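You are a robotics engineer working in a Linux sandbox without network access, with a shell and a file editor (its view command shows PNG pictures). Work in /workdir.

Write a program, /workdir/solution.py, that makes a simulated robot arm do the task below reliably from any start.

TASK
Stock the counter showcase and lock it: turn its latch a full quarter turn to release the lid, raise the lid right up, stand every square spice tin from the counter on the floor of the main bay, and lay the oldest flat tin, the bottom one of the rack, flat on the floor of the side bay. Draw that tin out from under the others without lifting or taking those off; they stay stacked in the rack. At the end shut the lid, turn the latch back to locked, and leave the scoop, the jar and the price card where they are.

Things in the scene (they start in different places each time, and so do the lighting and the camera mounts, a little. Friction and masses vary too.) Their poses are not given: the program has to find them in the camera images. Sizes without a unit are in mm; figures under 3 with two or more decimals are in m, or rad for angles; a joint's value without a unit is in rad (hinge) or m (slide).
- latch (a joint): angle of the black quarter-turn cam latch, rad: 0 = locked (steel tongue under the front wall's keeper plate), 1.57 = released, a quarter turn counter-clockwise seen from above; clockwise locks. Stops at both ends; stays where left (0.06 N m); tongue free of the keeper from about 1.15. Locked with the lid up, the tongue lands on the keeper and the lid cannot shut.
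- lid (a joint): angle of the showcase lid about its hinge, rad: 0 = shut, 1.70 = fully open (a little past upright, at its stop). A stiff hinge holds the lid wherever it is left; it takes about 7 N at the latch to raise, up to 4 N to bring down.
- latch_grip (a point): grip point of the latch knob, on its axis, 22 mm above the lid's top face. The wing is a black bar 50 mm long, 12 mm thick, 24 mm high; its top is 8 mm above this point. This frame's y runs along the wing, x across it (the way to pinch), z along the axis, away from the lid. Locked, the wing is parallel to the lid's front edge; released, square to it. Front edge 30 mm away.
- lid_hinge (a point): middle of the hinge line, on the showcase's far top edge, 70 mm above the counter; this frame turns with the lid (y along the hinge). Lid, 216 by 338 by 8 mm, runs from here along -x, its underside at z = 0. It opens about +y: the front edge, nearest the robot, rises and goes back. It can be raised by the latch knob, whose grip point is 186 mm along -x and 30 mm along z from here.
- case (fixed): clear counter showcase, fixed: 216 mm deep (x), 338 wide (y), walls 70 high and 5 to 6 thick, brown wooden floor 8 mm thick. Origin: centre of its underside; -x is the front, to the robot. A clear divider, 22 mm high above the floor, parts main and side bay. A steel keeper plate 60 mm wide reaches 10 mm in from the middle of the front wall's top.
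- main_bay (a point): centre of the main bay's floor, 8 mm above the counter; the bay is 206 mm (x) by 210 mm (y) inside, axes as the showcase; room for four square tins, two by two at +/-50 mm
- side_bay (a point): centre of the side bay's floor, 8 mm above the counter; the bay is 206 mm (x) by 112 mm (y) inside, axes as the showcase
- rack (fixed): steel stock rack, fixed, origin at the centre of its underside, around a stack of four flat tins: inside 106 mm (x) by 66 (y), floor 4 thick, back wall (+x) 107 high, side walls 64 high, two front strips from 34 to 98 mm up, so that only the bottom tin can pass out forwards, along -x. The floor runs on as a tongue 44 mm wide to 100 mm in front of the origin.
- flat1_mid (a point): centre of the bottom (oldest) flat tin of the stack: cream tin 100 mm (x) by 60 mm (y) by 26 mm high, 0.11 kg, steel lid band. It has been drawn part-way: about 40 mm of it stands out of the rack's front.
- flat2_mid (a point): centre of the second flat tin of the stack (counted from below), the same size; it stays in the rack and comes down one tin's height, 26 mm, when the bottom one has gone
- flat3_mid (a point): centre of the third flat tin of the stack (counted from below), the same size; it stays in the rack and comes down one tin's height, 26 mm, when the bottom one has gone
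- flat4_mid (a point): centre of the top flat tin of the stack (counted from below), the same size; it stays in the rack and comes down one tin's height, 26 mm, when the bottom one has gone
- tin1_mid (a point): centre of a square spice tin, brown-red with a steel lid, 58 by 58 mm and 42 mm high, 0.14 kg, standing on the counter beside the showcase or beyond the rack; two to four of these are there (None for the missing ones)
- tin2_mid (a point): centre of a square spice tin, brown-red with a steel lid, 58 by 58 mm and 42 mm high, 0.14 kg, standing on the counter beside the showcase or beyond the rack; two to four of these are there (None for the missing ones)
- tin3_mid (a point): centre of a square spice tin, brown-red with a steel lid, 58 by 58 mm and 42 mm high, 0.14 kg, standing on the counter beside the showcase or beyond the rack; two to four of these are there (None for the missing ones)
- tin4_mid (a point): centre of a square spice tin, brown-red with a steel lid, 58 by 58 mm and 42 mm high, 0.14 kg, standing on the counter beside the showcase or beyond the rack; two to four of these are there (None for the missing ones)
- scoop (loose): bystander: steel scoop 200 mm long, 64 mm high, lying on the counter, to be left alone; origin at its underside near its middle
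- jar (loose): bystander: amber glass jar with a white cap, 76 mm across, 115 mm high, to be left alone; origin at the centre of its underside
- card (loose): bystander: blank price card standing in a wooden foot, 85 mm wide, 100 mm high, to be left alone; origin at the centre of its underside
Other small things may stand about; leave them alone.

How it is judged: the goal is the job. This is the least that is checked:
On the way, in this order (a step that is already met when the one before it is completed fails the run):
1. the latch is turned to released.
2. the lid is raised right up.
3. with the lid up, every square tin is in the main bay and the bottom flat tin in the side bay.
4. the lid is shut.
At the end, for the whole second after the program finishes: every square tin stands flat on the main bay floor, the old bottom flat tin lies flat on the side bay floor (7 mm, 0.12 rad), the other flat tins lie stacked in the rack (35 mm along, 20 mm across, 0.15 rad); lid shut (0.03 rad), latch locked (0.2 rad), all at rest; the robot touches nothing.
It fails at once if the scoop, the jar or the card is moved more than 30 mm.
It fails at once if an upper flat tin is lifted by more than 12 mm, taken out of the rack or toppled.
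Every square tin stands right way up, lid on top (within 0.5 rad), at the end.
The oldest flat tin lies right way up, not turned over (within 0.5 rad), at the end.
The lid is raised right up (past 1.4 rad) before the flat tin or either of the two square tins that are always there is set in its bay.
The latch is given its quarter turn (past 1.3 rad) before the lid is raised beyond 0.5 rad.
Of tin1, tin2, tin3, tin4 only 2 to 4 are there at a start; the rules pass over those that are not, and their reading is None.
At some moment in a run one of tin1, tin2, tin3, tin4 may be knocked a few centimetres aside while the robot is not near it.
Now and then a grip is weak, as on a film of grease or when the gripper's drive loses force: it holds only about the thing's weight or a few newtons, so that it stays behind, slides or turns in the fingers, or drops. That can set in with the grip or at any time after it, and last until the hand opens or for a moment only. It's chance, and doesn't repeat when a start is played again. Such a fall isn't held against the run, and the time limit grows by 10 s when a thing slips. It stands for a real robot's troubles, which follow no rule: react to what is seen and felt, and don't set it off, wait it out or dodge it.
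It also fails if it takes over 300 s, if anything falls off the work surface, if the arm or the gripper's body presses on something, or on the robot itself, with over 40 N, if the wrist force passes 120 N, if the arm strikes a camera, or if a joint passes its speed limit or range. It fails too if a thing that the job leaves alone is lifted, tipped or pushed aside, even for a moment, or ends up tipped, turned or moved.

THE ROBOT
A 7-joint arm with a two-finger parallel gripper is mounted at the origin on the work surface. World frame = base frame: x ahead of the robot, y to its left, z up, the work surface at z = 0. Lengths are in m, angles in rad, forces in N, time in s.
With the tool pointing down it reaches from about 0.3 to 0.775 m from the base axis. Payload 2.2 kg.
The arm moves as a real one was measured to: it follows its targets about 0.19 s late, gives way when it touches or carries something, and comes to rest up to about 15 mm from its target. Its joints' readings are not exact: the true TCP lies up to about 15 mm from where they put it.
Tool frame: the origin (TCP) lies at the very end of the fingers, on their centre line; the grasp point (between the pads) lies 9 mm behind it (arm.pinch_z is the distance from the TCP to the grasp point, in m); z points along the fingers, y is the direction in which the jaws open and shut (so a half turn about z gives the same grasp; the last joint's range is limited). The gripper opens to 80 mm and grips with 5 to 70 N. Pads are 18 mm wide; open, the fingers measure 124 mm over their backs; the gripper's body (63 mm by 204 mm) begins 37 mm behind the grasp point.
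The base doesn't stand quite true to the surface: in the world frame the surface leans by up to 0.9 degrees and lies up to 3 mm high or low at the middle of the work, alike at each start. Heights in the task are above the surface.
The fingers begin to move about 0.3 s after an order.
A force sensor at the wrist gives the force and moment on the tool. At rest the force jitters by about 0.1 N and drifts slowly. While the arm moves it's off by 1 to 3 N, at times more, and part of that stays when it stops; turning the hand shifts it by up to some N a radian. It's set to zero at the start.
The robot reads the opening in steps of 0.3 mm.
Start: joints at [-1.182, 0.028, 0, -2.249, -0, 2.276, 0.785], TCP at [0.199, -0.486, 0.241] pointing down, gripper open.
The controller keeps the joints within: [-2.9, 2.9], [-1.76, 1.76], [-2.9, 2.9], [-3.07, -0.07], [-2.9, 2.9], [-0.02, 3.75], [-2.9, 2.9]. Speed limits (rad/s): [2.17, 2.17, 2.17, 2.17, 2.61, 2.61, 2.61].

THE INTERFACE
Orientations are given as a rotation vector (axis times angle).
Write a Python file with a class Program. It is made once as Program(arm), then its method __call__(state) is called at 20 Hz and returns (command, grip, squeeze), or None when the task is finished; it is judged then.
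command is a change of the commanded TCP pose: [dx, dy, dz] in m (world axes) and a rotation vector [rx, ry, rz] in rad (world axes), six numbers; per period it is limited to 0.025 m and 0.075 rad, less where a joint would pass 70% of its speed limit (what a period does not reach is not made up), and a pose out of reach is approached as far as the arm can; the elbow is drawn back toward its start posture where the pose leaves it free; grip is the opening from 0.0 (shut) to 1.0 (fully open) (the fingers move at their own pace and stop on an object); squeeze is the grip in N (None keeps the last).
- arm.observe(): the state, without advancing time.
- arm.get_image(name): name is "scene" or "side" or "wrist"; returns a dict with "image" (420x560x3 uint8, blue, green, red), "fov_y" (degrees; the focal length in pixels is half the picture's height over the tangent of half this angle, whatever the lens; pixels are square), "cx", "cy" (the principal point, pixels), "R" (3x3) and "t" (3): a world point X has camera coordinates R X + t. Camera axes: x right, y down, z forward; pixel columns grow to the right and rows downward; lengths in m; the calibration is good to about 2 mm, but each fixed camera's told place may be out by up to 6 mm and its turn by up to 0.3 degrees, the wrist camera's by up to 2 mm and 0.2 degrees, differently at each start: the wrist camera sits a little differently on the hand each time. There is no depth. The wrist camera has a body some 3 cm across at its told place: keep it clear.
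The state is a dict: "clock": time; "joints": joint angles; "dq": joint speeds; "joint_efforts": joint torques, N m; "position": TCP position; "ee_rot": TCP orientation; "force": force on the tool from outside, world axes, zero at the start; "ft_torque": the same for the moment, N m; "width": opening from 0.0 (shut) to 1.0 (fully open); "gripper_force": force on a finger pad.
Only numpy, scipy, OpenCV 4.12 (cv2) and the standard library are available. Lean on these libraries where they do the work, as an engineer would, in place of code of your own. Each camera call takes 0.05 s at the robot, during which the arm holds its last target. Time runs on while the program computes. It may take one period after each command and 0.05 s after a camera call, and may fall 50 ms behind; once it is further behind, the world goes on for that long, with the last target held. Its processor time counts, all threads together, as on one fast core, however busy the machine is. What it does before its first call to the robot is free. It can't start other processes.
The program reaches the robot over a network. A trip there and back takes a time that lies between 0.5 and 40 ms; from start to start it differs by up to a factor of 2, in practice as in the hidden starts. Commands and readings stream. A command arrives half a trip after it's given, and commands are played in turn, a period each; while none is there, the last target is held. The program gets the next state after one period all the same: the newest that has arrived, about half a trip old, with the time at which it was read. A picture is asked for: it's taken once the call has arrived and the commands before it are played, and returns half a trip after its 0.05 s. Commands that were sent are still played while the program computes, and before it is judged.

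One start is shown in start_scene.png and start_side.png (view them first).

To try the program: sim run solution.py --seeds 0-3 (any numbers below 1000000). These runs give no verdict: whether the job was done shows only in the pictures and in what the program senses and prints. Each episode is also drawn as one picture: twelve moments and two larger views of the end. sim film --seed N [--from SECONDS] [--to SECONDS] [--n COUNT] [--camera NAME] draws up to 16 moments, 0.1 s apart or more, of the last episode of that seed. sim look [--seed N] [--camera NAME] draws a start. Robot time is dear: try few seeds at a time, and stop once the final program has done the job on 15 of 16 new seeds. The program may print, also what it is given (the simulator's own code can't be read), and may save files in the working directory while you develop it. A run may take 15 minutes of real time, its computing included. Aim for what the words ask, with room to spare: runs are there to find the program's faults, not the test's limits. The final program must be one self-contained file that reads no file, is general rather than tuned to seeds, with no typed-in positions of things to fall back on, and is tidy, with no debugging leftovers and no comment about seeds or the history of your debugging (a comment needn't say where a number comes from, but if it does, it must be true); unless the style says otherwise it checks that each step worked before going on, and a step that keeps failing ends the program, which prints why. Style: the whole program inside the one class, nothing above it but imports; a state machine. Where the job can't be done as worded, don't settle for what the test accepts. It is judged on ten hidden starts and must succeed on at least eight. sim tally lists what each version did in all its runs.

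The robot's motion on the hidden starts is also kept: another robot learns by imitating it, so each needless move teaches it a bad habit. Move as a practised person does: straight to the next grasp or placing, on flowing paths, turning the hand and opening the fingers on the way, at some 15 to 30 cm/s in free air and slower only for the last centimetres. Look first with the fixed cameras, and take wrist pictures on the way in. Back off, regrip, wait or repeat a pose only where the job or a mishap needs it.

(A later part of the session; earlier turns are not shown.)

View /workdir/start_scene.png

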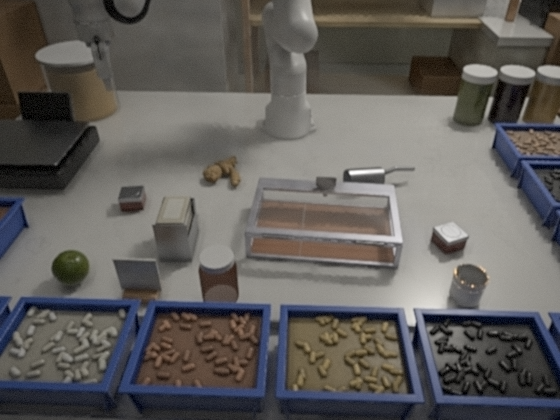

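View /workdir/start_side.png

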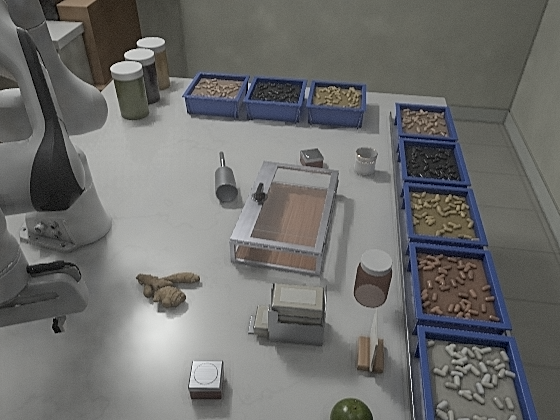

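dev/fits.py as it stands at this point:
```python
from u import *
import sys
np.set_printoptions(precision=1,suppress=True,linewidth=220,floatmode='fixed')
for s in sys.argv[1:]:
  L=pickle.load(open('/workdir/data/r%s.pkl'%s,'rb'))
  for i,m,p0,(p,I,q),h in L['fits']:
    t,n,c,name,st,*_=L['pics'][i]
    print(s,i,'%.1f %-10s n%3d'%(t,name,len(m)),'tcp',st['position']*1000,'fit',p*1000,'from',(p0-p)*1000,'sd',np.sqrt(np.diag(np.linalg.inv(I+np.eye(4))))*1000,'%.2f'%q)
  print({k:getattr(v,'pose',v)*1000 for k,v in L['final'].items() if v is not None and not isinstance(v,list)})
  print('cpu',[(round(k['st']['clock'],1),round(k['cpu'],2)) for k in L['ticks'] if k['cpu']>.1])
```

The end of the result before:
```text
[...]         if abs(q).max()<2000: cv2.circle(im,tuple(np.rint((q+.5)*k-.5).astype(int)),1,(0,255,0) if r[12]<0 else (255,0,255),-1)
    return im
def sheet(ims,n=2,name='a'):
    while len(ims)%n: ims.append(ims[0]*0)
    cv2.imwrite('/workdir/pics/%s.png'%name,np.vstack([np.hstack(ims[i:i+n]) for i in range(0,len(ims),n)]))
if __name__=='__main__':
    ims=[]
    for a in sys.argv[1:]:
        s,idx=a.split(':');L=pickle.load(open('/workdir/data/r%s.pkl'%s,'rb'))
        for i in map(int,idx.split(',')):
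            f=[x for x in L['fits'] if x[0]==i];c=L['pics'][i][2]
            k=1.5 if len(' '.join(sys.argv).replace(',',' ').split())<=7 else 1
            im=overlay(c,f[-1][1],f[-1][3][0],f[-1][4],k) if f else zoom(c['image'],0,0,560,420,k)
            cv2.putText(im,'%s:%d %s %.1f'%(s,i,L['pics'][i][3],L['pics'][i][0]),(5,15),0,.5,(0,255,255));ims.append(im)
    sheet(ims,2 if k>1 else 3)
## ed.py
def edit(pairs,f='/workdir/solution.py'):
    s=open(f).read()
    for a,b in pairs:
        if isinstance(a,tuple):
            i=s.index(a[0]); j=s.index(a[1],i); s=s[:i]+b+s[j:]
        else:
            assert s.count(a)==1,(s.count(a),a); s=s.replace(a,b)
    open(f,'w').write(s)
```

```bash
cd /workdir/dev; for s in 2 3 4 5; do python3 fits.py $s | grep -E "draw|find_t|grasp_flat|cpu"; done; cat u.py
```

```text
2 34 46.3 draw_flat  n 51 tcp [517.4 -91.0 127.9] fit [ 568.5 -215.2   15.2 -125.1] from [ 1.0  0.2 -1.2  5.4] sd [ 0.3  0.9  1.3 15.4] 0.42
2 35 46.7 draw_flat  n 51 tcp [ 526.7 -152.2  122.8] fit [ 567.3 -216.5   13.5 -100.4] from [ 0.2  0.1 -3.8 19.4] sd [ 0.3  0.6  1.5 14.8] 0.40
2 36 47.0 draw_flat  n 51 tcp [ 529.9 -200.9  102.9] fit [ 566.9 -215.7   14.4  -94.0] from [ -0.4  -0.8  -2.3 -17.1] sd [ 0.2  0.4  1.1 12.2] 0.41
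2 37 50.6 draw_flat  n142 tcp [ 408.6 -200.5   15.4] fit [ 460.1 -204.5    9.9 -114.6] from [-0.4  0.1  0.3 10.6] sd [0.1 0.1 0.4 2.8] 0.26
2 40 52.8 find_target n142 tcp [ 446.2 -201.4  179.5] fit [ 448.7 -210.9   13.4 -123.1] from [-3.0  0.5 -6.8 19.1] sd [0.3 0.1 0.7 6.0] 0.39
2 43 54.5 find_target n142 tcp [ 450.1 -203.5  182.7] fit [ 448.5 -211.3   13.2 -122.1] from [-2.8  0.8 -6.6 18.1] sd [0.3 0.2 0.8 6.6] 0.35
2 46 56.1 find_target n142 tcp [ 448.7 -203.1  182.2] fit [ 448.5 -211.2   13.2 -121.7] from [-2.8  0.7 -6.6 17.7] sd [0.3 0.1 0.7 6.1] 0.39
2 49 57.8 find_target n142 tcp [ 449.2 -203.4  182.4] fit [ 448.2 -211.4   12.9 -137.3] from [-2.6  0.9 -6.3 33.3] sd [0.3 0.2 0.8 6.1] 0.37
cpu [(0.0, 0.4), (52.8, 0.28), (54.5, 0.15), (56.1, 0.16), (57.8, 0.25)]
3 18 28.5 draw_flat  n 51 tcp [ 495.1 -104.6  126.2] fit [ 554.8 -225.4   16.0  -87.6] from [-0.6 -1.2 -5.0 24.2] sd [ 0.2  1.0  1.5 13.3] 0.50
3 19 29.1 draw_flat  n 43 tcp [ 512.2 -168.6  129.0] fit [ 553.2 -227.9   12.7  -64.1] from [ -0.5   0.0  -0.4 -24.1] sd [ 0.3  0.7  1.9 15.3] 0.47
3 20 29.3 draw_flat  n 43 tcp [ 513.2 -209.3  105.3] fit [ 552.7 -226.7   16.0  -52.2] from [ -0.2  -1.1   0.0 -26.9] sd [ 0.2  0.4  1.2 11.2] 0.55
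3 21 33.0 draw_flat  n142 tcp [ 388.0 -214.0   16.1] fit [ 436.5 -219.1    9.7  -81.1] from [ 1.9 -0.9  1.4 -6.3] sd [0.5 0.1 0.4 2.4] 0.22
3 24 35.2 find_target n142 tcp [ 426.3 -214.9  178.9] fit [ 427.9 -222.9   13.6  -94.5] from [-2.5 -0.1 -5.9 27.2] sd [0.2 0.1 0.6 5.4] 0.48
3 25 35.6 grasp_flat n142 tcp [ 428.7 -215.7  178.0] fit [ 428.0 -222.9   13.7  -94.5] from [-2.1 -0.0 -4.0 -0.0] sd [0.3 0.1 0.6 5.5] 0.47
3 26 36.2 grasp_flat n142 tcp [ 433.6 -218.3  137.0] fit [ 428.5 -221.3   10.7  -92.8] from [-3.4  0.4 -6.1 -1.6] sd [0.2 0.1 0.4 4.5] 0.47
3 27 36.3 grasp_flat n142 tcp [ 431.6 -217.3  103.3] fit [ 427.4 -220.5    7.5  -93.4] from [-0.9  0.1 -1.1  0.0] sd [0.3 0.1 0.4 4.1] 0.43
cpu [(0.0, 0.42), (35.2, 0.2)]
4 26 39.3 draw_flat  n 51 tcp [ 490.3 -108.1  128.2] fit [ 573.2 -226.3   12.2  -68.0] from [-0.9 -1.6 -3.2 -7.0] sd [ 0.2  1.0  1.7 14.0] 0.57
4 27 39.6 draw_flat  n 35 tcp [ 513.1 -167.6  117.2] fit [ 571.2 -223.6   20.1  -43.5] from [ 0.1 -3.1 -7.6 -5.0] sd [ 0.2  0.8  1.8 16.1] 0.48
4 28 39.8 draw_flat  n 35 tcp [ 529.3 -203.9  105.7] fit [ 570.5 -226.1   18.8  -47.6] from [ -0.2  -1.2   1.1 -11.1] sd [ 0.2  0.5  1.4 12.3] 0.54
4 29 43.4 draw_flat  n142 tcp [ 399.6 -214.1   17.8] fit [ 448.6 -219.3   14.7  -64.0] from [-0.9 -0.2 -1.3 -9.2] sd [0.1 0.1 0.1 3.0] 0.27
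4 32 45.6 find_target n142 tcp [ 436.5 -213.4  180.1] fit [ 436.0 -222.5    9.0  -76.8] from [-1.3 -0.1 -1.7 23.6] sd [0.3 0.1 0.8 5.8] 0.48
4 33 46.0 grasp_flat n142 tcp [ 440.5 -214.6  179.9] fit [ 436.3 -222.5    9.6  -74.3] from [-1.3  0.0 -2.5 -2.5] sd [0.3 0.1 0.8 6.1] 0.46
4 34 46.5 grasp_flat n142 tcp [ 444.8 -217.1  140.6] fit [ 436.5 -220.8    6.9  -74.2] from [-1.2  0.2 -1.4 -0.2] sd [0.2 0.1 0.5 5.0] 0.46
4 35 46.7 grasp_flat n142 tcp [ 440.1 -217.2   94.1] fit [ 437.0 -219.5    5.7  -72.2] from [-1.4  0.6 -1.2 -2.1] sd [0.2 0.1 0.4 4.2] 0.40
cpu [(0.0, 0.53), (45.6, 0.29)]
5 34 48.4 draw_flat  n 51 tcp [ 477.6 -106.3  128.2] fit [ 548.5 -220.5   14.8 -110.3] from [-0.2 -1.5 -2.8 -8.3] sd [ 0.2  0.9  1.4 15.6] 0.44
5 35 48.7 draw_flat  n 45 tcp [ 492.3 -153.4  119.6] fit [ 546.8 -222.0   12.8 -100.3] from [  0.7   3.1   9.3 -12.5] sd [ 0.2  0.6  1.3 13.8] 0.48
5 36 49.0 draw_flat  n 49 tcp [ 509.7 -204.3  102.3] fit [ 545.9 -222.0   15.6  -97.8] from [ 0.1  0.1 -6.2 32.1] sd [ 0.2  0.4  1.1 11.4] 0.41
5 37 52.5 draw_flat  n142 tcp [ 383.8 -203.8   15.8] fit [ 428.8 -209.6    9.7 -109.0] from [  2.5  -0.4   1.0 -13.2] sd [0.4 0.1 0.4 2.3] 0.29
5 40 54.8 find_target n142 tcp [ 421.8 -204.9  180.8] fit [ 422.1 -214.1    9.4 -120.7] from [-0.8  0.1 -3.7 18.5] sd [0.4 0.1 0.9 5.9] 0.40
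5 43 56.4 find_target n142 tcp [ 425.8 -206.9  183.9] fit [ 422.8 -214.4   10.8 -129.0] from [-1.5  0.4 -5.1 26.8] sd [0.4 0.1 0.9 6.7] 0.37
5 46 58.1 find_target n142 tcp [ 424.6 -206.6  183.5] fit [ 423.8 -214.5   12.8 -124.7] from [-2.4  0.5 -7.0 22.5] sd [0.3 0.1 0.8 6.3] 0.40
5 49 59.7 find_target n142 tcp [ 425.0 -206.8  183.7] fit [ 423.0 -214.3   11.1 -126.4] from [-1.6  0.3 -5.4 24.2] sd [0.3 0.1 0.8 6.2] 0.40
cpu [(0.0, 0.65), (35.8, 0.1), (54.8, 0.17), (56.4, 0.21), (58.1, 0.19), (59.7, 0.24)]
import pickle,cv2,numpy as np
from scipy.spatial.transform import Rotation as Rot
def load(i): return pickle.load(open('/workdir/data/s%d.pkl'%i,'rb'))
def proj(c,X):
    X=np.asarray(X,float); f=210/np.tan(np.radians(c['fov_y'])/2)
    P=X@np.array(c['R']).T+c['t']
    return np.stack([f*P[...,0]/P[...,2]+c['cx'],f*P[...,1]/P[...,2]+c['cy']],-1)
def back(c,uv,z):
    f=210/np.tan(np.radians(c['fov_y'])/2);R=np.array(c['R']);o=-R.T@c['t']
    d=R.T@np.array([(uv[0]-c['cx'])/f,(uv[1]-c['cy'])/f,1]); return o+d*(z-o[2])/d[2]
def top(c,z,x0=.2,x1=.9,y0=-.55,y1=.55,r=.001):
    x,y=np.meshgrid(np.arange(x0,x1,r),np.arange(y0,y1,r),indexing='ij')
    uv=proj(c,np.stack([x,y,x*0+z],-1)).astype(np.float32)
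    return cv2.remap(c['image'],uv[...,0],uv[...,1],cv2.INTER_CUBIC)
def zoom(im,x0,y0,x1,y1,k): return cv2.resize(im[y0:y1,x0:x1],None,fx=k,fy=k,interpolation=cv2.INTER_CUBIC)
DH=[(0,.333,0),(0,0,-np.pi/2),(0,.316,np.pi/2),(.0825,0,np.pi/2),(-.0825,.384,-np.pi/2),(0,0,np.pi/2),(.088,0,np.pi/2)]
def fk(q,L=.107+.1034+.0088):
    T=np.eye(4);Z=[];O=[]
    for (a,d,al),t in zip(DH,q):
        c,s,ca,sa=np.cos(t),np.sin(t),np.cos(al),np.sin(al)
        T=T@np.array([[c,-s,0,a],[s*ca,c*ca,-sa,-d*sa],[s*sa,c*sa,ca,d*ca],[0,0,0,1]]);Z.append(T[:3,2]);O.append(T[:3,3])
    p=T[:3,3]+L*T[:3,2];R=T[:3,:3]@Rot.from_euler('z',-np.pi/4).as_matrix()
    Z=np.array(Z);O=np.array(O)
    return p,R,np.vstack([np.cross(Z,p-O).T,Z.T])
```

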